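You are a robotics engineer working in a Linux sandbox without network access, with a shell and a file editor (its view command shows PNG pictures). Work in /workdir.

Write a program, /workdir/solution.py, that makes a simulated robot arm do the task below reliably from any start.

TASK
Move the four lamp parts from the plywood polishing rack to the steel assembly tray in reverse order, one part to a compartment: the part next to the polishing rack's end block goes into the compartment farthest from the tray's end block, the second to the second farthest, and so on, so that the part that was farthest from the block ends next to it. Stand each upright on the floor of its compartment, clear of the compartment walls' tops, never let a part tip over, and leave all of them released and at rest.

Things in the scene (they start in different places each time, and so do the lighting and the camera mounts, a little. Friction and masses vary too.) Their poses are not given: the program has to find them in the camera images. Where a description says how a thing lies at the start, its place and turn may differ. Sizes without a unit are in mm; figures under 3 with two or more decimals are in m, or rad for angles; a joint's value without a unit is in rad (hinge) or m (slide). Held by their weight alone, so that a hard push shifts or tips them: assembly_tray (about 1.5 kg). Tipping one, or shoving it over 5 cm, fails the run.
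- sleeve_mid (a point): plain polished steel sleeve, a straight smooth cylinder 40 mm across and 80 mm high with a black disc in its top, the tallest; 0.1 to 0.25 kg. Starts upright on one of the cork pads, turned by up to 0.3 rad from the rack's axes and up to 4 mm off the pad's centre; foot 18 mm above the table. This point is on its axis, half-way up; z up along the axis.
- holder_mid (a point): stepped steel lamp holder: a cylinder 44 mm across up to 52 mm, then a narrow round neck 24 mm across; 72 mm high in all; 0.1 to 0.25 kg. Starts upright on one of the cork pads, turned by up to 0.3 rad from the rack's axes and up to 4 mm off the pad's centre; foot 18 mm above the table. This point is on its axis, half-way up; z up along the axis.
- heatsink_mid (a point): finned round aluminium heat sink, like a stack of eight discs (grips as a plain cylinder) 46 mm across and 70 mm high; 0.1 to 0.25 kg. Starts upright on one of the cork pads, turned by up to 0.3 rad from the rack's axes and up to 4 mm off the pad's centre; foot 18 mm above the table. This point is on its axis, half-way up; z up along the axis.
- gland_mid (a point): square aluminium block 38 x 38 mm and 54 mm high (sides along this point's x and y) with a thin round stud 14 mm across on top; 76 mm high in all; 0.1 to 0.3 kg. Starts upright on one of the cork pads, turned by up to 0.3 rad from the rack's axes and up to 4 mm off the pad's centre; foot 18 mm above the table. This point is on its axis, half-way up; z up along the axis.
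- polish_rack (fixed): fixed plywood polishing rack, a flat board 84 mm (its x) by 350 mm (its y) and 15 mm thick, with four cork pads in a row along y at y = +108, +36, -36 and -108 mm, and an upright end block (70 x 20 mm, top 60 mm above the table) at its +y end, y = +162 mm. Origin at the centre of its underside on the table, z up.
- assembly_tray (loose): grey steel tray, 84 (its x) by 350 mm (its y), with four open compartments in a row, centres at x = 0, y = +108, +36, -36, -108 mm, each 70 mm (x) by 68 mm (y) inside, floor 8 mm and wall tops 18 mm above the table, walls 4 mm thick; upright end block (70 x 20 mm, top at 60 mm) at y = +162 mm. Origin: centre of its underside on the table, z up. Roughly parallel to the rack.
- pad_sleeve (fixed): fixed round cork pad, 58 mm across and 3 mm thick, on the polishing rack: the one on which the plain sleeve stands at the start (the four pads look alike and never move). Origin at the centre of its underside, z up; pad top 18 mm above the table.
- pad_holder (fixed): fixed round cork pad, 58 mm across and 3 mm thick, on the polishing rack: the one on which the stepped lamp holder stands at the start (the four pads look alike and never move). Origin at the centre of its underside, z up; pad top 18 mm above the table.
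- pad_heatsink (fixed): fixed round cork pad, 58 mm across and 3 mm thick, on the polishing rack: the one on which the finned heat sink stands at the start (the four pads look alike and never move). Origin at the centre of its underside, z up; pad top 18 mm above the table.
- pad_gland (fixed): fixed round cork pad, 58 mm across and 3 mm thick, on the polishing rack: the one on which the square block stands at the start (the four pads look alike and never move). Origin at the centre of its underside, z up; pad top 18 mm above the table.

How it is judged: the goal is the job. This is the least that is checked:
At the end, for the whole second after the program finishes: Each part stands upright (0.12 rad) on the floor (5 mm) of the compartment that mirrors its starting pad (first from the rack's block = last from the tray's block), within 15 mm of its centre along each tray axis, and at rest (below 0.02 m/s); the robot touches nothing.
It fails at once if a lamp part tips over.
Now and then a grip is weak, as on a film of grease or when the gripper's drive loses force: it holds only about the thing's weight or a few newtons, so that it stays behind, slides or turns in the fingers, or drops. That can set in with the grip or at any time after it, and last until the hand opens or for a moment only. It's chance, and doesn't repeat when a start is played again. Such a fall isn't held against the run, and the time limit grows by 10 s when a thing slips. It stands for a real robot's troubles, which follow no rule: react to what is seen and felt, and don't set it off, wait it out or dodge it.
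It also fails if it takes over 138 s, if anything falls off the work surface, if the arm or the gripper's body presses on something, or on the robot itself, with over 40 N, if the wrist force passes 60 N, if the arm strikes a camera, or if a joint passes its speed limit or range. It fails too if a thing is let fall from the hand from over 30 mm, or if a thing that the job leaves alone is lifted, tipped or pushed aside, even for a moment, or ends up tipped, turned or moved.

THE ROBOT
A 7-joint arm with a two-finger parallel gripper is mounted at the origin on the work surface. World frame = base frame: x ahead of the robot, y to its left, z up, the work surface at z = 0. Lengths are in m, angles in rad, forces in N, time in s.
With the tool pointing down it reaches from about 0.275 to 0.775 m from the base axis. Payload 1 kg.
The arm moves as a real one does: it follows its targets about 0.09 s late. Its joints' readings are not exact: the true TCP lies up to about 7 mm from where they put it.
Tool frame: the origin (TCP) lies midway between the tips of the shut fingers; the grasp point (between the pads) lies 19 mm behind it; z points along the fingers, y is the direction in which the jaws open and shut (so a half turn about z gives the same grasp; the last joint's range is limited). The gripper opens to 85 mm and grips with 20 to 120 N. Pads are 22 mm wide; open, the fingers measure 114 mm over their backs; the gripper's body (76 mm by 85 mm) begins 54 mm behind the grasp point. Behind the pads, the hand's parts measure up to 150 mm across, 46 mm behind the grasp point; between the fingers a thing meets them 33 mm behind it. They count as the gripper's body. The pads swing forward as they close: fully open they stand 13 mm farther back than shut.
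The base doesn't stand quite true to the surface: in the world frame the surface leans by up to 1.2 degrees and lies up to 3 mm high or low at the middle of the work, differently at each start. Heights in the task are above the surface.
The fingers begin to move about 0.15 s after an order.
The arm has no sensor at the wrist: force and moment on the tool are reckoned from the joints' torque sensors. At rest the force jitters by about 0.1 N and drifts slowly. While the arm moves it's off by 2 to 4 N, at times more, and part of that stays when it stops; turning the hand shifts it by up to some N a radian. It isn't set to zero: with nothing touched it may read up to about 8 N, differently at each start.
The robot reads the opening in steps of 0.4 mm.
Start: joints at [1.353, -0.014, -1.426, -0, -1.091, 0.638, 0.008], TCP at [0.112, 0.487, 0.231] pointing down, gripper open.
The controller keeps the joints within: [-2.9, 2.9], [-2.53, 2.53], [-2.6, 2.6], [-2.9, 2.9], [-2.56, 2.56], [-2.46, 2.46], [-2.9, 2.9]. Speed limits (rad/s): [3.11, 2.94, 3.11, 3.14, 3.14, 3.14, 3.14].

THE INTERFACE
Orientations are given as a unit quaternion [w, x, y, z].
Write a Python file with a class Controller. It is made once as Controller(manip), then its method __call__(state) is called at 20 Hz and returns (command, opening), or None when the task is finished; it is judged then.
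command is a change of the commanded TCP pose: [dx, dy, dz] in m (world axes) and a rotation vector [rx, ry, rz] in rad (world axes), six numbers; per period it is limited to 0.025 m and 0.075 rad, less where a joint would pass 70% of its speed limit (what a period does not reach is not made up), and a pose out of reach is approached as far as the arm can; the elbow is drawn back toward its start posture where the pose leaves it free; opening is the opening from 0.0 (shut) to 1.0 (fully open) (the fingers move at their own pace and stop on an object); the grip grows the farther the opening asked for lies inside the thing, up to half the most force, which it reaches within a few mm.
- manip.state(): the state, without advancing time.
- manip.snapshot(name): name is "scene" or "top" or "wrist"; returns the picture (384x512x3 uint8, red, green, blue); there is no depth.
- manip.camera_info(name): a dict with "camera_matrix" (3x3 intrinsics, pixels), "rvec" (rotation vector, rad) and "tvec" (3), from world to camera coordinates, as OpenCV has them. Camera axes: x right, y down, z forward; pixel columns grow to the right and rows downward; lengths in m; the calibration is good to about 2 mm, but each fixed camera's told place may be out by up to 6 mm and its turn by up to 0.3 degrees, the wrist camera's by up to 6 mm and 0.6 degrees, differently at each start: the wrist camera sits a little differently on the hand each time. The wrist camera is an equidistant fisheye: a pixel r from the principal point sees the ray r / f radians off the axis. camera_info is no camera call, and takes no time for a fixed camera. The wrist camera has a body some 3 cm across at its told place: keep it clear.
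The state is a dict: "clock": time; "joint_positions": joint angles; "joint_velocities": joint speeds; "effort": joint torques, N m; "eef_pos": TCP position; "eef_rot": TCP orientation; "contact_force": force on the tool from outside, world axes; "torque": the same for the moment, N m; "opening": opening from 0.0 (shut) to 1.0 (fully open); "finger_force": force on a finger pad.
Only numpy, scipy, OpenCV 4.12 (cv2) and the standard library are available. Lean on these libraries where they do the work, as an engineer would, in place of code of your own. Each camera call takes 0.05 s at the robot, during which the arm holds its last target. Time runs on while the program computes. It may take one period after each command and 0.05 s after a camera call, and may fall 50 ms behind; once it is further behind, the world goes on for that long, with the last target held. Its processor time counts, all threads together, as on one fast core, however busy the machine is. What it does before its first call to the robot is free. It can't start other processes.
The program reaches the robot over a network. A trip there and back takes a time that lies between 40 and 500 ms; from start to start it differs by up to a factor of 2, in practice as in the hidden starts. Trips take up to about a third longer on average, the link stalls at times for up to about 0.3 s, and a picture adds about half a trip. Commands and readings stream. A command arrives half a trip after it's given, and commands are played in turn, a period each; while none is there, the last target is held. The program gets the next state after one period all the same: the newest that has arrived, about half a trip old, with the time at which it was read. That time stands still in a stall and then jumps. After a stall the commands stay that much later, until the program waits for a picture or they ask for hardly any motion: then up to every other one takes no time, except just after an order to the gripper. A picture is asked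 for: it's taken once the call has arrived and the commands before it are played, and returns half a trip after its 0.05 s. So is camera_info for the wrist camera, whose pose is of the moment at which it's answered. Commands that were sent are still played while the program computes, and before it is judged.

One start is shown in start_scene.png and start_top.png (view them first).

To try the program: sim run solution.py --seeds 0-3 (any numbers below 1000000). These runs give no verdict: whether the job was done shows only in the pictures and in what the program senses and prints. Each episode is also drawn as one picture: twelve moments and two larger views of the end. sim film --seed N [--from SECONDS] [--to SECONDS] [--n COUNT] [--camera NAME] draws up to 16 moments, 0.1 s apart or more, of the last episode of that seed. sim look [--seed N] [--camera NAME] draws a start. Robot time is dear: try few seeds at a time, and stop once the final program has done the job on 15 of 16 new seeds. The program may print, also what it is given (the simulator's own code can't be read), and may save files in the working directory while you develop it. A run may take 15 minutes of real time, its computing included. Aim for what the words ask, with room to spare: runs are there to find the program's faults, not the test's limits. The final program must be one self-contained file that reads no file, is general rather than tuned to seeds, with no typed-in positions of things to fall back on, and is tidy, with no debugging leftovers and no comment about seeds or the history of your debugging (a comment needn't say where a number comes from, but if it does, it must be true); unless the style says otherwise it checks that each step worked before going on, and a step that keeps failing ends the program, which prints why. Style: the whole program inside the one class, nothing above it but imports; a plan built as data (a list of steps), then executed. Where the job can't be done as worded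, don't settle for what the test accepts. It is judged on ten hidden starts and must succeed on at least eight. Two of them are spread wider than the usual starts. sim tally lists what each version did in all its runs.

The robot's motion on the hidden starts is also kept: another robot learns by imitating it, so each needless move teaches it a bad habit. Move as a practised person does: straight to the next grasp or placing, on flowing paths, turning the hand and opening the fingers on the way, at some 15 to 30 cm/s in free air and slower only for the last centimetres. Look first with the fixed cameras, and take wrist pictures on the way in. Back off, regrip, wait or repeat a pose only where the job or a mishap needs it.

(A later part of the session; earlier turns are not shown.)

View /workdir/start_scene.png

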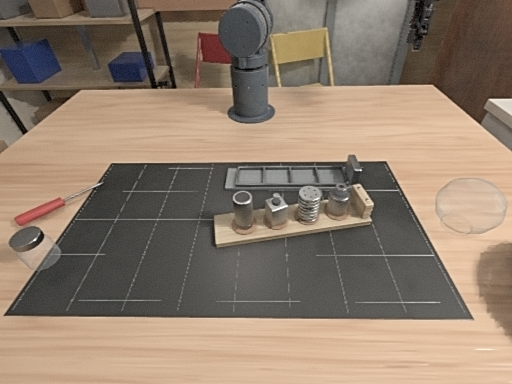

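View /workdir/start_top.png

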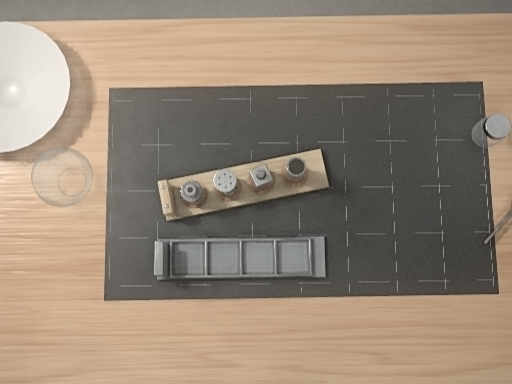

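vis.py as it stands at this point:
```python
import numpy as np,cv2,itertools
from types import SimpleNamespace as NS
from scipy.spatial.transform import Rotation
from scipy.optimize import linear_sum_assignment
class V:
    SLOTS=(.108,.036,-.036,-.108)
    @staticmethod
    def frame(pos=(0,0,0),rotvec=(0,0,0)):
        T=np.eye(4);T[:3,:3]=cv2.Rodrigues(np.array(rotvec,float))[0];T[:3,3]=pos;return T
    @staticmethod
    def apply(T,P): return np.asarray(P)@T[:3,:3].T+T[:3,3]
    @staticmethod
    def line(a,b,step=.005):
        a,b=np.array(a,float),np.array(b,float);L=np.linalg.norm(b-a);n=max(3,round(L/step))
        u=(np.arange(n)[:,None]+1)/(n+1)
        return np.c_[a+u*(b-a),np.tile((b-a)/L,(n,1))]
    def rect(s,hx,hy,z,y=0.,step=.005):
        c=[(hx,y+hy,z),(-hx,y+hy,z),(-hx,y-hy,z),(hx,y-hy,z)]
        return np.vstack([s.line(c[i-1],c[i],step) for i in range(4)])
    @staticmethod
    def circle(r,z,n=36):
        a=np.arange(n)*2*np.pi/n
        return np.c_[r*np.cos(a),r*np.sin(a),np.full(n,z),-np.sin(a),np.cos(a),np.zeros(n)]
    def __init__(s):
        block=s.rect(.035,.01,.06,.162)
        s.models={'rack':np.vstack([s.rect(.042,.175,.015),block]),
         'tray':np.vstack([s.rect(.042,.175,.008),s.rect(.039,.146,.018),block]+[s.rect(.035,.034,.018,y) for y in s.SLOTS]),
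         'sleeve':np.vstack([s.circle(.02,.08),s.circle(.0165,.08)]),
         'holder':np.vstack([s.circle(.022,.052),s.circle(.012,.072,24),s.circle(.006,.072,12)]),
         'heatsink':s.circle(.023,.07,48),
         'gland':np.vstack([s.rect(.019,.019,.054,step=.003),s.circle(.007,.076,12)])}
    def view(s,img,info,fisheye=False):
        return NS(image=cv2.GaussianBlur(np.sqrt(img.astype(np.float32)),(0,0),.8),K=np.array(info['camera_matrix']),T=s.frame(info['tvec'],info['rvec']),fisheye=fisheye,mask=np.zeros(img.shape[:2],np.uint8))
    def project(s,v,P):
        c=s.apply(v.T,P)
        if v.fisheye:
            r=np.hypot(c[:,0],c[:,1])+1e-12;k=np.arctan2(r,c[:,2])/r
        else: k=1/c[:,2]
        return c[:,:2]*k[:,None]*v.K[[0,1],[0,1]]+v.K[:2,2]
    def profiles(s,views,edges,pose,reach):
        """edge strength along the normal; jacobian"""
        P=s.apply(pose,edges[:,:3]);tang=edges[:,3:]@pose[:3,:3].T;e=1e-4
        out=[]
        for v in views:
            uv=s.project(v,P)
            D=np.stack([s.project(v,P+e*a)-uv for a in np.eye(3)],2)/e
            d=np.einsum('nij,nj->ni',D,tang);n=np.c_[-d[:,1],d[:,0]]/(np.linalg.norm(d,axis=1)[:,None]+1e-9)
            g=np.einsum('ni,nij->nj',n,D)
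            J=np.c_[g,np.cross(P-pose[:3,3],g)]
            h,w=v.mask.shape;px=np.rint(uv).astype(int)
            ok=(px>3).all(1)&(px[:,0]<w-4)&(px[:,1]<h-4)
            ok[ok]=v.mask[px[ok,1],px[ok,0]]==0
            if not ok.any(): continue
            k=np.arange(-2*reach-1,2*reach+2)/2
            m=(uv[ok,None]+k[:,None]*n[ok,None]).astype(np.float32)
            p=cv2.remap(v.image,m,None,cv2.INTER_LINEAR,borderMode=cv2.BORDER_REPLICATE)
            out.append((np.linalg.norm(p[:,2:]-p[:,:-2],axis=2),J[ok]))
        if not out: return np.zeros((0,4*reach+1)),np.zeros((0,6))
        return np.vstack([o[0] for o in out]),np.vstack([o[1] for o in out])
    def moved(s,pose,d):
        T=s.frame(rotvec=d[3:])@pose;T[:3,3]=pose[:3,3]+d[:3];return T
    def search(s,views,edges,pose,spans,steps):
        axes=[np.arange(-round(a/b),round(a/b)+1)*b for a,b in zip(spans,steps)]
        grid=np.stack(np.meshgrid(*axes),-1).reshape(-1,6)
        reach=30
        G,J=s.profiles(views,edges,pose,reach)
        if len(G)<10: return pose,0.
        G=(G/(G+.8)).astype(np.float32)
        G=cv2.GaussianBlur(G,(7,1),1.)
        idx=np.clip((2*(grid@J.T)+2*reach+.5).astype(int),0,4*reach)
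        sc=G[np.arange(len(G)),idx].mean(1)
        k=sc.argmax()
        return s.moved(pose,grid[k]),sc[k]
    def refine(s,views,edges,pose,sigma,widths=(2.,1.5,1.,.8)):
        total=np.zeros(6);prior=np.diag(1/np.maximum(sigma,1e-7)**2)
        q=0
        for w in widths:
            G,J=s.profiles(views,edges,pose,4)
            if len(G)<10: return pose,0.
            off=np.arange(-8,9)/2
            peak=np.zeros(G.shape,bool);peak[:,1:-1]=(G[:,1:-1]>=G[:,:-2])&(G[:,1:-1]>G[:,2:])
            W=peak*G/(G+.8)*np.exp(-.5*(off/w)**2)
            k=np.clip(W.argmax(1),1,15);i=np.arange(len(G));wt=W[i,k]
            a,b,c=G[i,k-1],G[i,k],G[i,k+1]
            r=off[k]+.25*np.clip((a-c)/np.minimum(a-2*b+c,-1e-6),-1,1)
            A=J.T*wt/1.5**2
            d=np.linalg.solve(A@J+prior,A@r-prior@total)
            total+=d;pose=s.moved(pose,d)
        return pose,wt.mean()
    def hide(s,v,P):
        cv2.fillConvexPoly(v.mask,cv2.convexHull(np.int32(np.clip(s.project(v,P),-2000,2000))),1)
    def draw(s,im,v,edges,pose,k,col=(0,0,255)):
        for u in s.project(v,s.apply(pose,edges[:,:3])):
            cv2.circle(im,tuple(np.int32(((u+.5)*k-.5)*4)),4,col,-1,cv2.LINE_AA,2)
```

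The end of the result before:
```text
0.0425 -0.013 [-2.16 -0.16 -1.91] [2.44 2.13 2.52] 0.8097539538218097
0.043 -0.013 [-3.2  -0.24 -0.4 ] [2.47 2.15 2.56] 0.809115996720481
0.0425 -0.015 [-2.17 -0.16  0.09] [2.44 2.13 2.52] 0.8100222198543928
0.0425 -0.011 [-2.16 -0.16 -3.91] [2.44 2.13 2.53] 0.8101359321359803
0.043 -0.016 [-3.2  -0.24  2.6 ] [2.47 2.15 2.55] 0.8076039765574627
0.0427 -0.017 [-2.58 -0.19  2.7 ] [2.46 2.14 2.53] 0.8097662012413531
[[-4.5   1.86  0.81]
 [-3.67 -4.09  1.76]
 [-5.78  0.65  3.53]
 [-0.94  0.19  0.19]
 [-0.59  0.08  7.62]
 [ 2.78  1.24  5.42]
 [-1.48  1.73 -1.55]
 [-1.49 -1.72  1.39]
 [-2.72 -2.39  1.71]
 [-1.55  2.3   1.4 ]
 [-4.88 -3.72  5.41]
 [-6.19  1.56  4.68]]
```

```bash
cd /workdir; cat > solution.py <<'E'
import itertools
from types import SimpleNamespace

import cv2
import numpy as np
from scipy.optimize import linear_sum_assignment
from scipy.spatial.transform import Rotation


class Controller:
    """Moves four lamp parts from the polishing rack to the assembly tray in reverse order.

    Poses are 4 x 4 matrices, found by fitting edge models to the pictures: first with the fixed
    cameras, then locally with the wrist camera, which also cancels the arm's own position error.
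    The plan is a list of steps; each is a generator of commands that returns what went wrong, if
    anything did.
    """

    PERIOD = 0.05
    SPAN = 0.085                                   # the gripper's full opening
    SLOTS = (0.108, 0.036, -0.036, -0.108)         # pads and compartments along their board's y
    PAD_TOP, FLOOR, WALL_TOP, BLOCK_TOP = 0.018, 0.008, 0.018, 0.06
    SIZES = {                                      # width between the jaws, height, outer radius
        "sleeve": (0.040, 0.080, 0.020),
        "holder": (0.044, 0.072, 0.022),
        "heatsink": (0.046, 0.070, 0.023),
        "gland": (0.038, 0.076, 0.027),
    }
    GRIP_DEPTH = 0.045                             # TCP below the top of a gripped part
    DOWN = np.array([[0.0, 1, 0], [1, 0, 0], [0, 0, -1]])   # tool down, jaws along x
    SPEED, ACCEL, TURN_RATE = 0.27, 0.7, 0.9
    MAX_TRIES = 4

    def __init__(self, manip):
        self.manip = manip
        self.models = self.edge_models()
        self.boards, self.parts = {}, []
        self.held = None
        self.opening = 1.0
        self.commands = self.execute([("survey", None)])

    def __call__(self, state):
        self.state = state
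        command = next(self.commands, None)
        return None if command is None else (command, self.opening)

    # ------------------------------------------------------------------ plan

    def execute(self, plan):
        self.plan = plan
        while self.plan:
            name, part = self.plan.pop(0)
            problem = yield from getattr(self, name)(part)
            if problem:
                print(f"stopped: {name} failed: {problem}")
                return

    @staticmethod
    def transfer(part):
        return [(name, part) for name in ("approach", "grasp", "lift", "carry", "set_down", "release")]

    # ------------------------------------------------------------------ steps

    def survey(self, _):
        """Finds the boards and the parts with the fixed cameras and lays out the plan."""
        self.anchor()
        views = self.fixed_views()
        self.calibrate_wrist()
        for name, guess in zip(("rack", "tray"), self.find_boards(views[0])):
            fits = [self.fit(views[:1], name, guess @ self.frame(turn=turn), (0.006, 0.02, 0, 0, 0, 0.04),
                             (0.005, 0.005, 0.003, 0.005, 0.005, 0.02))[0] for turn in (0, np.pi)]
            support = [sum(self.fit([v], "block", f, (0.006, 0.006, 0, 0, 0, 0), (0.003, 0.003, 0, 0, 0, 0))[1]
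                           for v in views) for f in fits]
            self.trace("block", name, support)
            self.boards[name] = fits[int(np.argmax(support))]
        kinds = list(self.SIZES)
        fits = [[[self.fit_standing(v, kind, self.boards["rack"] @ self.frame((0, y, self.PAD_TOP)), 0.008)
                  for v in views] for kind in kinds] for y in self.SLOTS]
        support = np.array([[[f[1] for f in pair] for pair in row] for row in fits]).sum(2)
        for slot, k in zip(*linear_sum_assignment(-support)):
            self.parts.append(SimpleNamespace(
                kind=kinds[k], goal=self.SLOTS[3 - slot], board="rack", grip=None,
                seat=np.linalg.inv(self.boards["rack"]) @ fits[slot][k][0][0]))
        self.trace("parts", [p.kind for p in self.parts], support)
        for part in self.best_order():
            self.plan += self.transfer(part)
        self.plan.append(("withdraw", None))
        yield from ()

    def approach(self, part):
        """Goes over the part, opening on the way, and measures it with the wrist camera."""
        width = self.SIZES[part.kind][0]
        over = self.pose_of(part)[:3, 3].copy()
        over[2] = self.safe_height()
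        start = self.position
        if start[2] < over[2]:
            points = [start, np.r_[start[:2], over[2] + 0.015], over + (0, 0, 0.015), over]
        else:
            points = [start, over + (0, 0, 0.04), over]
        yield from self.move(points, self.grasp_yaw(part), opening=(width + 0.028) / self.SPAN)
        yield from self.settle()
        view = self.wrist_view()
        self.refit_board(view, part.board)
        pose, support = self.fit_standing(view, part.kind, self.pose_of(part), 0.008)
        self.trace("part", part.kind, pose[:3, 3] - self.pose_of(part)[:3, 3], support, view=view, model=part.kind, pose=pose)
        part.seat = np.linalg.inv(self.boards[part.board]) @ pose
        if support < 0.3:
            return "the part is not where it was seen"

    def grasp(self, part):
        width, height, _ = self.SIZES[part.kind]
        goal = self.apply(self.pose_of(part), (0, 0, height - self.GRIP_DEPTH))
        over = np.r_[goal[:2], self.position[2] - 0.012]
        yield from self.move([self.position, over, goal], self.grasp_yaw(part), slow_end=0.01)
        self.opening = (width - 0.012) / self.SPAN
        yield from self.wait_for_fingers()
        self.trace("grip", self.gap(), self.state["finger_force"], self.state["eef_pos"] - goal)
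        if abs(self.gap() - width) > 0.004:
            return "the fingers did not close on the part"
        part.grip = np.linalg.inv(self.hand(self.state)) @ self.pose_of(part)
        part.grip[1, 3] = 0
        self.held = part

    def lift(self, part):
        self.route = self.best_route(part, self.parts_but(part))[1]
        yield from self.move([self.position, np.r_[self.position[:2], self.route[0][2] + part.grip[2, 3]]])
        self.see_grip(self.wrist_view(), part)

    def carry(self, part):
        points = [p + (0, 0, part.grip[2, 3]) for p in self.route[1:]]
        yield from self.move([self.position] + points, self.yaw_of(self.boards["tray"]))
        yield from self.settle()
        view = self.wrist_view()
        self.refit_board(view, "tray")
        self.see_grip(view, part)

    def set_down(self, part):
        foot = self.apply(self.boards["tray"], (0, part.goal, self.FLOOR))
        goal = foot - self.rotation.apply(part.grip[:3, 3])
        over = np.r_[goal[:2], self.position[2] - 0.004]
        yield from self.move([self.position, over, goal + (0, 0, 0.004)], slow_end=0.008)
        yield from self.wait(2)
        rest = self.state["contact_force"][2]
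        while self.state["contact_force"][2] - rest < 4:
            if self.position[2] < goal[2] - 0.008:
                return "no floor felt"
            yield self.step_to(self.position - (0, 0, 0.0007), self.rotation)
        self.trace("floor", self.state["eef_pos"] - goal, self.position - goal)

    def release(self, part):
        self.opening = (self.SIZES[part.kind][0] + 0.028) / self.SPAN
        yield from self.wait_for_fingers()
        self.held = None
        part.board, part.seat = "tray", self.frame((0, part.goal, self.FLOOR))
        view = self.wrist_view()
        self.refit_board(view, "tray")
        pose, support = self.fit_standing(view, part.kind, self.pose_of(part), 0.01)
        self.trace("placed", part.kind, (np.linalg.inv(self.pose_of(part)) @ pose)[:3, 3], support, view=view, model=part.kind, pose=pose)

    def withdraw(self, _):
        yield from self.move([self.position, np.r_[self.position[:2], self.safe_height() + 0.02]])

    def trace(self, *a, **k):
        pass

    # ------------------------------------------------------------------ routes

    def pose_of(self, part):
        return self.boards[part.board] @ part.seat

    def parts_but(self, part):
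        return [(p.kind, self.pose_of(p)[:3, 3]) for p in self.parts if p is not part and p is not self.held]

    def safe_height(self):
        """TCP height at which the empty hand passes over everything."""
        return max(self.apply(b, (0, y, 0))[2] for b in self.boards.values() for y in self.SLOTS) + 0.108

    def grasp_yaw(self, part):
        return self.yaw_of(self.pose_of(part) if part.kind == "gland" else self.boards[part.board])

    def best_order(self):
        """The order of the parts that makes the shortest and lowest way."""
        homes = [self.apply(self.boards["tray"], (0, p.goal, self.FLOOR)) for p in self.parts]
        feet = [self.pose_of(p)[:3, 3] for p in self.parts]
        carry_costs = {}

        def cost(order):
            total, at = 0.0, self.position
            for n, i in enumerate(order):
                done = frozenset(order[:n])
                if (i, done) not in carry_costs:
                    others = [(p.kind, homes[j] if j in done else feet[j]) for j, p in enumerate(self.parts) if j != i]
                    carry_costs[i, done] = self.best_route(self.parts[i], others)[0]
                total += np.linalg.norm((feet[i] - at)[:2]) + carry_costs[i, done]
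                at = homes[i]
            return total

        return [self.parts[i] for i in min(itertools.permutations(range(len(self.parts))), key=cost)]

    def best_route(self, part, others):
        """(cost, corners) of the way of the part's foot to its compartment: sideways out of one
        row and into the other where there is room, otherwise over what is in the way."""
        rack, tray = self.boards["rack"], self.boards["tray"]
        start, end = self.pose_of(part)[:3, 3], self.apply(tray, (0, part.goal, self.FLOOR))
        out = rack[:2, 0] * np.sign(rack[:2, 0] @ (tray - rack)[:2, 3])
        into = tray[:2, 0] * np.sign(tray[:2, 0] @ (tray - rack)[:2, 3])
        posts = [(*foot[:2], self.SIZES[kind][2], foot[2] + self.SIZES[kind][1]) for kind, foot in others]
        posts += [(*top[:2], 0.013, top[2]) for b in (rack, tray)
                  for top in self.apply(b, [(x, 0.162, self.BLOCK_TOP) for x in (-0.027, 0, 0.027)])]
        posts = np.array(posts)
        a, b = (g.reshape(-1, 1) for g in np.meshgrid(*[np.array([0.001, 0.03, 0.05, 0.07, 0.09, 0.11])] * 2))
        corners = np.stack([start[:2] + 0 * a, start[:2] + a * out, end[:2] - b * into, end[:2] + 0 * b], 1)
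        u = np.linspace(0, 1, 12)[:, None, None, None]
        samples = corners[:, :-1] + u * np.diff(corners, axis=1)
        offset = (samples[..., None, :] - posts[:, :2]) @ np.array([out + into, (out + into)[::-1] * (-1, 1)]).T / np.linalg.norm(out + into)
        gaps = np.hypot(np.maximum(np.abs(offset[..., 0]) - 0.02, 0), offset[..., 1]) - posts[:, 2] - 0.024
        wanted = np.minimum(0.018, np.minimum(gaps[0, 0, 0], gaps[-1, 0, -1]) - 0.002)
        blocked = gaps.min((0, 2)) < wanted
        low = max(start[2], end[2] - self.FLOOR + self.WALL_TOP)
        heights = np.where(blocked, posts[:, 3], low).max(1).clip(low) + 0.016
        costs = np.linalg.norm(np.diff(corners, axis=1), axis=2).sum(1) + 4 * (heights - low)
        best = costs.argmin()
        return costs[best], [np.r_[c, heights[best]] for c in corners[best]]

    # ------------------------------------------------------------------ motion

    def anchor(self):
        """Takes the measured pose as the commanded one."""
        self.position = np.array(self.state["eef_pos"], float)
        self.rotation = Rotation.from_matrix(self.hand(self.state)[:3, :3])

    def step_to(self, position, rotation):
        command = np.r_[position - self.position, (rotation * self.rotation.inv()).as_rotvec()]
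        self.position, self.rotation = np.array(position), rotation
        return command

    def wait(self, periods):
        for _ in range(periods):
            yield np.zeros(6)

    def settle(self):
        yield from self.wait(3)

    def gap(self):
        return self.state["opening"] * self.SPAN

    def wait_for_fingers(self):
        """Waits until the fingers have set off and come to rest."""
        first, clock, last = self.gap(), self.state["clock"], (self.state["clock"], self.gap())
        while True:
            yield np.zeros(6)
            if self.state["clock"] - last[0] < 0.03:
                continue
            still = abs(self.gap() - last[1]) < 0.001
            if still and (abs(self.gap() - first) > 0.003 or self.state["clock"] - clock > 1.0):
                return
            last = (self.state["clock"], self.gap())

    def trajectory(self, points, turn, slow_end, blend=0.035):
        """Positions and shares of the way, one a period, along the points with rounded corners."""
        points = np.array(points, float)
        points = points[np.r_[np.linalg.norm(np.diff(points, axis=0), axis=1) > 0.002, True]]
        points = np.vstack([self.position, points[1:] if len(points) > 1 else points])
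        legs = np.diff(points, axis=0)
        lengths = np.linalg.norm(legs, axis=1) + 1e-9
        room = lengths * np.array([1.0 if i in (0, len(legs) - 1) else 0.5 for i in range(len(legs))])
        u = np.linspace(0, 1, 16)[:, None]
        path = [points[:1]]
        for i in range(1, len(legs)):
            before, after = (legs[j] * min(blend, room[j]) / lengths[j] for j in (i - 1, i))
            path.append(points[i] - (1 - u) ** 2 * before + u ** 2 * after)
        path = np.vstack(path + [points[-1:]])
        along = np.r_[0, np.cumsum(np.linalg.norm(np.diff(path, axis=0), axis=1) + 1e-9)]
        s = np.linspace(0, along[-1], max(8, int(along[-1] / 0.002)))
        path = np.column_stack([np.interp(s, along, c) for c in path.T])
        bend = np.linalg.norm(np.gradient(np.gradient(path, s, axis=0), s, axis=0), axis=1)
        limit = np.minimum(self.SPEED, np.sqrt(self.ACCEL / (bend + 1e-6)))
        limit = np.minimum(limit, self.TURN_RATE * s[-1] / (1.5 * turn + 1e-6))
        limit[s > s[-1] - slow_end] = limit[s > s[-1] - slow_end].clip(0, 0.06)
        limit[[0, -1]] = 0
        speed = np.sqrt((limit ** 2 + 2 * self.ACCEL * np.abs(s[:, None] - s)).min(1))
        times = np.r_[0, np.cumsum(2 * np.diff(s) / (speed[1:] + speed[:-1]))]
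        ticks = np.linspace(0, times[-1], int(times[-1] / self.PERIOD) + 2)[1:]
        reached = np.interp(np.convolve(np.r_[0, ticks, ticks[-1]], [1.0], "same"), times, s)
        reached = np.convolve(np.r_[0, reached, reached[-1]], np.ones(3) / 3, "valid")[0:]
        return np.column_stack([np.interp(reached, s, c) for c in path.T]), reached / s[-1]

    def move(self, points, yaw=None, opening=None, slow_end=0.0):
        """Follows the points, turning the hand to the yaw and setting the fingers on the way."""
        first = self.rotation
        goal = first if yaw is None else Rotation.from_rotvec((0, 0, yaw)) * Rotation.from_matrix(self.DOWN)
        turn = (goal * first.inv()).as_rotvec()
        for position, share in zip(*self.trajectory(points, np.linalg.norm(turn), slow_end)):
            if opening is not None and share > 0.4:
                self.opening = opening
            yield self.step_to(position, Rotation.from_rotvec(turn * share ** 2 * (3 - 2 * share)) * first)

    # ------------------------------------------------------------------ geometry

    @staticmethod
    def frame(position=(0, 0, 0), rotvec=None, turn=0.0):
        pose = np.eye(4)
        pose[:3, :3] = cv2.Rodrigues(np.array((0, 0, turn) if rotvec is None else rotvec, float))[0]
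        pose[:3, 3] = np.ravel(position)
        return pose

    @staticmethod
    def apply(pose, points):
        return np.asarray(points) @ pose[:3, :3].T + pose[:3, 3]

    @staticmethod
    def yaw_of(pose):
        """The turn about z, give or take a half turn."""
        return np.arctan(pose[1, 0] / pose[0, 0])

    def hand(self, state):
        return self.frame(state["eef_pos"], Rotation.from_quat(state["eef_rot"], scalar_first=True).as_rotvec())

    def edge_models(self):
        """Each thing's edges in its own frame, as rows of (point, tangent)."""
        def line(a, b, step):
            a, b = np.array(a, float), np.array(b, float)
            length = np.linalg.norm(b - a)
            points = np.linspace(a, b, max(3, round(length / step)) + 2)[1:-1]
            return np.c_[points, np.tile((b - a) / length, (len(points), 1))]

        def rect(x, y, z, middle=0.0, step=0.006):
            c = [(x, middle + y, z), (-x, middle + y, z), (-x, middle - y, z), (x, middle - y, z)]
            return np.vstack([line(c[i - 1], c[i], step) for i in range(4)])

        def circle(r, z, n):
            a = np.arange(n) * 2 * np.pi / n
            return np.c_[r * np.cos(a), r * np.sin(a), np.full(n, z), -np.sin(a), np.cos(a), np.zeros(n)]

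        block = rect(0.035, 0.01, self.BLOCK_TOP, 0.162, 0.004)
        models = {
            "block": [block],
            "rack": [block, rect(0.042, 0.175, 0.015)],
            "tray": [block, rect(0.042, 0.175, self.FLOOR), rect(0.039, 0.146, self.WALL_TOP)]
                    + [rect(0.035, 0.034, self.WALL_TOP, y) for y in self.SLOTS],
            "sleeve": [circle(0.02, 0.08, 36), circle(0.0165, 0.08, 36)],
            "holder": [circle(0.022, 0.052, 36), circle(0.012, 0.072, 24), circle(0.006, 0.072, 12)],
            "heatsink": [circle(0.023, 0.07, 48)],
            "gland": [rect(0.019, 0.019, 0.054, step=0.003), circle(0.007, 0.076, 12)],
            "pads": [line(a, b, 0.001) for y in (-self.SPAN / 2, self.SPAN / 2) for a, b in (
                ((-0.008, y, -0.014), (0.008, y, -0.014)), ((-0.011, y, -0.017), (-0.011, y, -0.038)))],
        }
        return {name: np.vstack(edges) for name, edges in models.items()}

    # ------------------------------------------------------------------ vision

    def make_view(self, picture, info, fisheye=False):
        return SimpleNamespace(
            image=cv2.GaussianBlur(np.sqrt(picture.astype(np.float32)), (0, 0), 0.8),
            matrix=np.array(info["camera_matrix"]), from_world=self.frame(info["tvec"], info["rvec"]),
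            fisheye=fisheye, hidden=np.zeros(picture.shape[:2], np.uint8))

    def fixed_views(self):
        return [self.make_view(self.manip.snapshot(name), self.manip.camera_info(name)) for name in ("top", "scene")]

    def calibrate_wrist(self):
        """Finds how the wrist camera sits on the hand from the outline of the open finger pads."""
        self.wrist_info = self.manip.camera_info("wrist")
        view = self.make_view(self.manip.snapshot("wrist"), self.wrist_info, True)
        view.from_world = view.from_world @ self.hand(self.manip.state())
        shift, support = self.fit([view], "pads", np.eye(4), (0.009, 0.009, 0.009, 0, 0, 0), (0.005, 0.005, 0.005, 0, 0, 0))
        self.trace("mount", shift[:3, 3], support)
        self.camera_from_hand = view.from_world @ shift

    def wrist_view(self):
        """A wrist picture, with what the hand hides marked."""
        view = self.make_view(self.manip.snapshot("wrist"), self.wrist_info, True)
        self.state = self.manip.state()
        view.hand = self.hand(self.state)
        view.from_world = self.camera_from_hand @ np.linalg.inv(view.hand)
        y = self.gap() / 2
        tip = -0.013 * self.state["opening"] ** 2
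        finger = [(x, y + dy, tip + dz) for x in (-0.011, 0.012) for dy, dz in ((0, 0), (0.009, 0), (0, -0.04), (0.016, -0.04))]
        links = [(0.02, y - 0.001, tip - 0.04), (0.016, y + 0.04, tip - 0.04), (0.02, 0.006, -0.085), (0, 0.1, -0.11), (0, 0.006, -0.11)]
        palm = [(0.012, 0, -0.074), (0.012, 0.04, -0.074), (0, 0.04, -0.11), (0, 0, -0.11)]
        for solid, side in itertools.product((finger, links, palm), (-1, 1)):
            self.hide(view, self.apply(view.hand, np.array(solid) * (1, side, 1)))
        return view

    def hide(self, view, points):
        cv2.fillConvexPoly(view.hidden, cv2.convexHull(self.project(view, points).astype(np.int32)), 1)

    def project(self, view, points):
        c = self.apply(view.from_world, points)
        r = np.hypot(c[:, 0], c[:, 1]) + 1e-12
        scale = np.arctan2(r, c[:, 2]) / r if view.fisheye else 1 / c[:, 2]
        return c[:, :2] * scale[:, None] * np.diag(view.matrix)[:2] + view.matrix[:2, 2]

    def find_boards(self, top):
        """Rough poses of rack and tray: the best wood-coloured and the best grey 84 x 350 mm outline."""
        rgb = top.image ** 2
        source = cv2.merge([np.log(rgb.mean(2) + 20), (rgb[..., 0] - rgb[..., 2]) / (rgb[..., 0] + rgb[..., 2] + 20)])
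        cell, nx, ny = 0.0035, 300, 300
        best = [(-1.0, None)] * 2

        def at(image, i=0, j=0):
            return image[52 + j:ny - 52 + j, 14 + i:nx - 14 + i]

        for yaw in np.arange(-0.9, 0.91, 0.03):
            plane = self.frame((0.525, 0, 0.012), turn=yaw) @ self.frame((-cell * nx / 2, -cell * ny / 2, 0))
            warp = top.matrix @ (top.from_world @ plane)[:3, [0, 1, 3]] * (cell, cell, 1)
            grey, warmth = cv2.split(cv2.warpPerspective(
                source, warp, (nx, ny), flags=cv2.INTER_LINEAR | cv2.WARP_INVERSE_MAP, borderMode=cv2.BORDER_REPLICATE))
            side = np.abs(cv2.blur(cv2.Sobel(grey, -1, 1, 0, ksize=1).clip(-0.3, 0.3), (1, 49)))
            end = np.abs(cv2.blur(cv2.Sobel(grey, -1, 0, 1, ksize=1).clip(-0.3, 0.3), (19, 1)))
            outline = ((at(side, -12, -25) + at(side, -12, 25)) * (at(side, 12, -25) + at(side, 12, 25))
                       * np.sqrt(at(end, 0, -50) * at(end, 0, 50)))
            wooden = (at(cv2.blur(warmth, (21, 95))) / 0.04 - 1).clip(0, 1)
            for n, score in enumerate((outline * wooden, outline * (1 - wooden))):
                _, peak, _, (i, j) = cv2.minMaxLoc(score)
                if peak > best[n][0]:
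                    best[n] = (peak, plane @ self.frame(((i + 14) * cell, (j + 52) * cell, -0.012)))
        return [pose for _, pose in best]

    def profiles(self, views, model, pose, reach):
        """For each visible model point: the edge strength across its edge in half-pixel steps, and
        how far a shift and turn of the pose moves it that way."""
        edges = self.models[model]
        points, tangents = self.apply(pose, edges[:, :3]), edges[:, 3:] @ pose[:3, :3].T
        strengths, jacobians = [np.zeros((0, 4 * reach + 1))], [np.zeros((0, 6))]
        for view in views:
            pixels = self.project(view, points)
            slope = np.stack([self.project(view, points + 1e-4 * axis) - pixels for axis in np.eye(3)], 2) / 1e-4
            normals = np.einsum("nij,nj->ni", slope, tangents)[:, ::-1] * (-1, 1)
            normals /= np.linalg.norm(normals, axis=1, keepdims=True) + 1e-9
            across = np.einsum("ni,nij->nj", normals, slope)
            cells = np.rint(pixels).astype(int)
            seen = ((cells > 3) & (cells < np.array(view.hidden.shape[::-1]) - 4)).all(1)
            seen[seen] = view.hidden[cells[seen, 1], cells[seen, 0]] == 0
            if seen.any():
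                steps = np.arange(-2 * reach - 1, 2 * reach + 2)[:, None] / 2
                colours = cv2.remap(view.image, (pixels[seen, None] + steps * normals[seen, None]).astype(np.float32),
                                    None, cv2.INTER_LINEAR, borderMode=cv2.BORDER_REPLICATE)
                strengths.append(np.linalg.norm(colours[:, 2:] - colours[:, :-2], axis=2))
                jacobians.append(np.c_[across, np.cross(points - pose[:3, 3], across)][seen])
        return np.vstack(strengths), np.vstack(jacobians)

    def nudge(self, pose, change):
        moved = self.frame(rotvec=change[3:]) @ pose
        moved[:3, 3] = pose[:3, 3] + change[:3]
        return moved

    def fit(self, views, model, pose, spans, sigmas):
        """Fits a model to the pictures: a grid search within the spans, then robust Gauss-Newton
        steps with the sigmas as a prior. Returns the pose and its edge support, from 0 to 1."""
        reach = 30
        strength, jacobian = self.profiles(views, model, pose, reach)
        if len(strength) < 10:
            return pose, 0.0
        strength = cv2.GaussianBlur((strength / (strength + 0.8)).astype(np.float32), (7, 1), 1.0)
        counts = np.ceil(np.array(spans) * np.sqrt((jacobian ** 2).mean(0)) / 0.9).astype(int)
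        axes = [np.linspace(-span, span, 2 * n + 1) for span, n in zip(spans, counts)]
        grid = np.stack(np.meshgrid(*axes), -1).reshape(-1, 6)
        some = np.arange(0, len(strength), 1 + len(strength) // 120)
        columns = (2 * grid @ jacobian[some].T + 2 * reach + 0.5).astype(int).clip(0, 4 * reach)
        pose = self.nudge(pose, grid[strength[some, columns].sum(1).argmax()])

        prior, total = np.diag(np.maximum(sigmas, 1e-7) ** -2.0), np.zeros(6)
        offsets = np.arange(-8, 9) / 2
        for width in (2.5, 1.5, 1.0, 1.0):
            strength, jacobian = self.profiles(views, model, pose, 4)
            if len(strength) < 10:
                return pose, 0.0
            left, middle, right = strength[:, :-2], strength[:, 1:-1], strength[:, 2:]
            peaks = offsets[1:-1] + 0.25 * ((left - right) / np.minimum(left - 2 * middle + right, -1e-6)).clip(-1, 1)
            weights = ((middle >= left) & (middle > right)) * middle / (middle + 0.8) * np.exp(-0.5 * (peaks / width) ** 2)
            pick = np.arange(len(weights)), weights.argmax(1)
            weighted = jacobian.T * weights[pick] / 2
            change = np.linalg.solve(weighted @ jacobian + prior, weighted @ peaks[pick] - prior @ total)
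            total += change
            pose = self.nudge(pose, change)
        return pose, weights[pick].mean()

    def fit_standing(self, view, kind, pose, span):
        """Fits an upright part near the pose."""
        turns = (-0.24, 0, 0.24) if kind == "gland" else (0,)
        spin = 0.1 if kind == "gland" else 0
        return max((self.fit([view], kind, pose @ self.frame(turn=turn), (span, span, 0, 0, 0, spin),
                             (0.003, 0.003, 0, 0, 0, spin)) for turn in turns), key=lambda fit: fit[1])

    def refit_board(self, view, name):
        """Fits a board in a wrist picture, leaving out what the parts hide."""
        view = SimpleNamespace(**{**vars(view), "hidden": view.hidden.copy()})
        for part in self.parts:
            _, height, radius = self.SIZES[part.kind]
            ring = [(radius * np.cos(a), radius * np.sin(a), z) for a in np.arange(12) * np.pi / 6 for z in (0, height)]
            self.hide(view, self.apply(view.hand @ part.grip if part is self.held else self.pose_of(part), ring))
        old = pose = self.boards[name]
        for span in (0.016, 0.006):
            pose, support = self.fit([view], name, pose, (span, span, span, 0, 0, 0), (0.01,) * 3 + (0.015,) * 3)
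        self.trace("board", name, pose[:3, 3] - old[:3, 3], support, view=view, model=name, pose=pose)
        if name == "rack":
            self.boards["tray"] = self.nudge(self.boards["tray"], np.r_[(pose - old)[:3, 3], 0, 0, 0])
        self.boards[name] = pose

    def see_grip(self, view, part):
        pose, support = self.fit([view], part.kind, view.hand @ part.grip, (0.004, 0.004, 0.01, 0, 0, 0), (0.003, 0.003, 0.005, 0, 0, 0.1))
        self.trace("in hand", part.kind, (np.linalg.inv(view.hand) @ pose - part.grip)[:3, 3], support, view=view, model=part.kind, pose=pose)
E
cat > devtail.py <<'E'

import pickle as _pk, time as _tm
_Base = Controller
class _Rec:
    def __init__(s, m, o): s.m = m; s.o = o
    def snapshot(s, n):
        im = s.m.snapshot(n); s.o.pics.append((n, im, s.m.state())); return im
    def camera_info(s, n):
        i = s.m.camera_info(n); s.o.infos.setdefault(n, i); return i
    def state(s): return s.m.state()
class Controller(_Base):
    def __init__(s, m):
        s.pics = []; s.infos = {}; s.log = []; s.tr = []; s.stepname = ''
        super().__init__(_Rec(m, s))
    def trace(s, *a, view=None, model=None, pose=None):
        f = lambda x: (np.round(x * 1e3, 1).tolist() if x.ndim == 1 else np.round(x, 2).tolist()) if isinstance(x, np.ndarray) else (round(float(x), 4) if isinstance(x, (float, np.floating)) else [f(y) for y in x] if isinstance(x, list) else x)
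        txt = f"{s.state['clock']:.2f} " + ' '.join(str(f(x)) for x in a)
        e = None
        if view is not None:
            e = dict(pic=len(s.pics) - 1, uv=s.project(view, s.apply(pose, s.models[model][:, :3])), hidden=np.packbits(view.hidden), pose=pose, T=view.from_world, hand=getattr(view, 'hand', None), model=model)
        s.tr.append((txt, e))
    def save(s):
        k = int(s.infos['top']['tvec'][2] * 1e9) % 100000
        _pk.dump(dict(pics=s.pics, infos=s.infos, log=s.log, tr=s.tr), open(f'/workdir/data/r{k}.pkl', 'wb'))
    def __call__(s, st):
        t = _tm.process_time()
        r = super().__call__(st)
        g = s.commands.gi_yieldfrom if r is not None else None
        s.log.append((st, s.position.copy(), s.opening, g.__name__ if g is not None else '', _tm.process_time() - t))
        if len(s.log) == 1: print('key', int(s.infos['top']['tvec'][2] * 1e9) % 100000)
        if r is None or len(s.log) % 10 == 0: s.save2(r is None)
        return r
    def save2(s, last):
        k = int(s.infos['top']['tvec'][2] * 1e9) % 100000
        n = getattr(s, '_n', None)
        with open(f'/workdir/data/r{k}.pkl', 'ab' if n else 'wb') as f:
            n = n or (0, 0, 0)
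            _pk.dump(dict(pics=s.pics[n[0]:], infos=s.infos, log=s.log[n[1]:], tr=s.tr[n[2]:]), f)
        s._n = (len(s.pics), len(s.log), len(s.tr))
E
cat > dev.sh <<'E'
#!/bin/bash
cd /workdir; cat solution.py devtail.py > dev.py
sim run dev.py --seeds $1 > out.txt; cat out.txt
awk '/^seed [0-9]+:/{s=$2; sub(":","",s)} /^ +key/{system("mv data/r"$2".pkl data/e"s".pkl")}' out.txt
E
chmod +x dev.sh
cat > show.py <<'E'
import pickle,sys,numpy as np,cv2
np.set_printoptions(precision=1,suppress=True,linewidth=170)
def load(s):
    D=dict(pics=[],log=[],tr=[])
    with open(f'data/e{s}.pkl','rb') as f:
        while True:
            try: d=pickle.load(f)
            except EOFError: break
            for k in ('pics','log','tr'): D[k]+=d[k]
            D['infos']=d['infos']
    return D
if __name__=='__main__':
    D=load(sys.argv[1]);mode=sys.argv[2] if len(sys.argv)>2 else 't'
    if mode=='t':
        for t,e in D['tr']: print(t,'' if e is None else f"#{e['pic']}")
    if mode=='l':
        for st,p,op,n,c in D['log']:
            if float(sys.argv[3])<=st['clock']<=float(sys.argv[4]): print(f"{st['clock']:.2f} {n:9s}",p*1e3,(st['eef_pos']-p)*1e3,st['contact_force'],f"{op*85:.1f} {st['opening']*85:.1f} ff {st['finger_force']:.1f} cpu {c:.3f}")
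    if mode=='p':
        ids=[int(a) for a in sys.argv[3:]] or list(range(3,len(D['pics'])))
        T=[]
        for i in ids[:16]:
            k=1.5 if len(ids)>6 else 2.
            im=cv2.resize(D['pics'][i][1][...,::-1],None,fx=k,fy=k,interpolation=cv2.INTER_CUBIC)
            for t,e in D['tr']:
                if e and e['pic']==i:
                    for u in e['uv']: cv2.circle(im,tuple(np.int32(((u+.5)*k-.5)*4)),4,(0,0,255) if e['model'] in('rack','tray') else (0,255,0),-1,cv2.LINE_AA,2)
                    h=cv2.resize(np.unpackbits(e['hidden']).reshape(384,512),None,fx=k,fy=k)
                    cv2.drawContours(im,cv2.findContours(h,cv2.RETR_LIST,cv2.CHAIN_APPROX_SIMPLE)[0],-1,(255,100,0),1)
            if D['pics'][i][0]=='wrist': im=im[int(60*k):,int(110*k):int(390*k)].copy()
            else: im=cv2.resize(im,(int(390*k)-int(110*k),im.shape[0]-int(60*k)))
            cv2.putText(im,str(i),(5,20),0,.7,(0,255,255),2);T.append(im)
        n=4 if len(T)>6 else 3
        while len(T)%n:T.append(T[0]*0)
        cv2.imwrite('m1.png',np.vstack([np.hstack(T[i:i+n]) for i in range(0,len(T),n)]))
E
./dev.sh 3; python3 show.py 3; python3 show.py 3 p
```

View /workdir/m1.png

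```text
seed 3: ran (34.28 s, 0.42 s of it while the program computed)
  peaks (forces smoothed over 0.04 s; joint_speed as a share of its limit): {'wrist_N': 23.66, 'joint_speed': 0.3}
  printed:
    key 15802
seed 3 drawn, picture: /workdir/pics/film_17_3.png
1 run
0.00 mount [-0.5, 0.2, -3.4] 0.8493 
0.00 block rack [1.4946, 0.7521] 
0.00 block tray [1.3896, 0.8685] 
0.00 parts ['sleeve', 'gland', 'holder', 'heatsink'] [[1.2, 0.64, 0.87, 0.83], [0.83, 0.84, 0.75, 1.03], [0.65, 1.26, 0.9, 0.92], [0.73, 0.77, 1.28, 0.86]] 
4.28 board rack [-2.5, -10.6, -11.6] 0.661 #3
4.28 part gland [-5.2, 7.9, -0.0] 0.3941 #3
5.58 grip 0.037 63.6636 [0.9, 0.5, 1.2] 
6.15 in hand gland [0.4, -2.5, 4.0] 0.4332 #4
7.72 board tray [-1.7, 11.7, 2.3] 0.7243 #5
7.72 in hand gland [2.6, -1.1, -0.7] 0.4453 #5
9.03 floor [0.1, 0.4, -2.4] [0.0, 0.0, -5.1] 
9.65 board tray [0.1, 0.0, 0.3] 0.7137 #6
9.65 placed gland [-8.8, 4.9, -0.0] 0.2862 #6
11.65 board rack [-1.4, 3.6, -1.2] 0.8127 #7
11.65 part holder [-0.8, 6.8, -0.0] 0.476 #7
12.89 grip 0.0423 61.864 [1.0, 0.7, 1.2] 
13.47 in hand holder [-3.1, -2.3, 1.5] 0.3927 #8
14.84 board tray [2.4, -4.2, 5.5] 0.6234 #9
14.84 in hand holder [1.0, -1.9, -4.0] 0.4637 #9
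16.34 floor [0.1, 0.2, -5.7] [0.0, 0.0, -8.6] 
16.97 board tray [-0.3, 0.3, -3.7] 0.7059 #10
16.97 placed holder [-0.1, 0.9, 0.0] 0.4122 #10
18.94 board rack [-0.7, 6.5, -0.4] 0.8137 #11
18.94 part heatsink [-0.3, -0.1, 0.0] 0.4531 #11
20.19 grip 0.0448 62.1617 [0.9, 0.0, 1.2] 
20.76 in hand heatsink [-3.0, -1.7, 4.0] 0.6165 #12
22.43 board tray [1.5, -6.5, -2.8] 0.5417 #13
22.43 in hand heatsink [-4.6, -1.9, 6.9] 0.6402 #13
23.62 floor [0.1, 0.6, -1.0] [0.0, 0.0, -3.7] 
24.24 board tray [-0.3, -0.2, 1.5] 0.5047 #14
24.24 placed heatsink [0.6, 1.7, -0.0] 0.6609 #14
26.13 board rack [2.0, 0.7, 2.8] 0.7008 #15
26.13 part sleeve [0.7, -2.2, -0.0] 0.5401 #15
27.32 grip 0.0387 60.861 [0.6, 1.2, 1.1] 
27.91 in hand sleeve [-2.8, -0.3, 0.7] 0.6086 #16
30.18 board tray [-3.8, 0.2, -2.4] 0.6881 #17
30.18 in hand sleeve [-2.9, -0.3, 0.9] 0.6169 #17
31.52 floor [0.1, 0.2, -2.9] [0.0, 0.0, -5.8] 
32.09 board tray [-0.1, 0.0, 0.1] 0.6692 #18
32.09 placed sleeve [-0.5, 1.1, -0.0] 0.5227 #18
```

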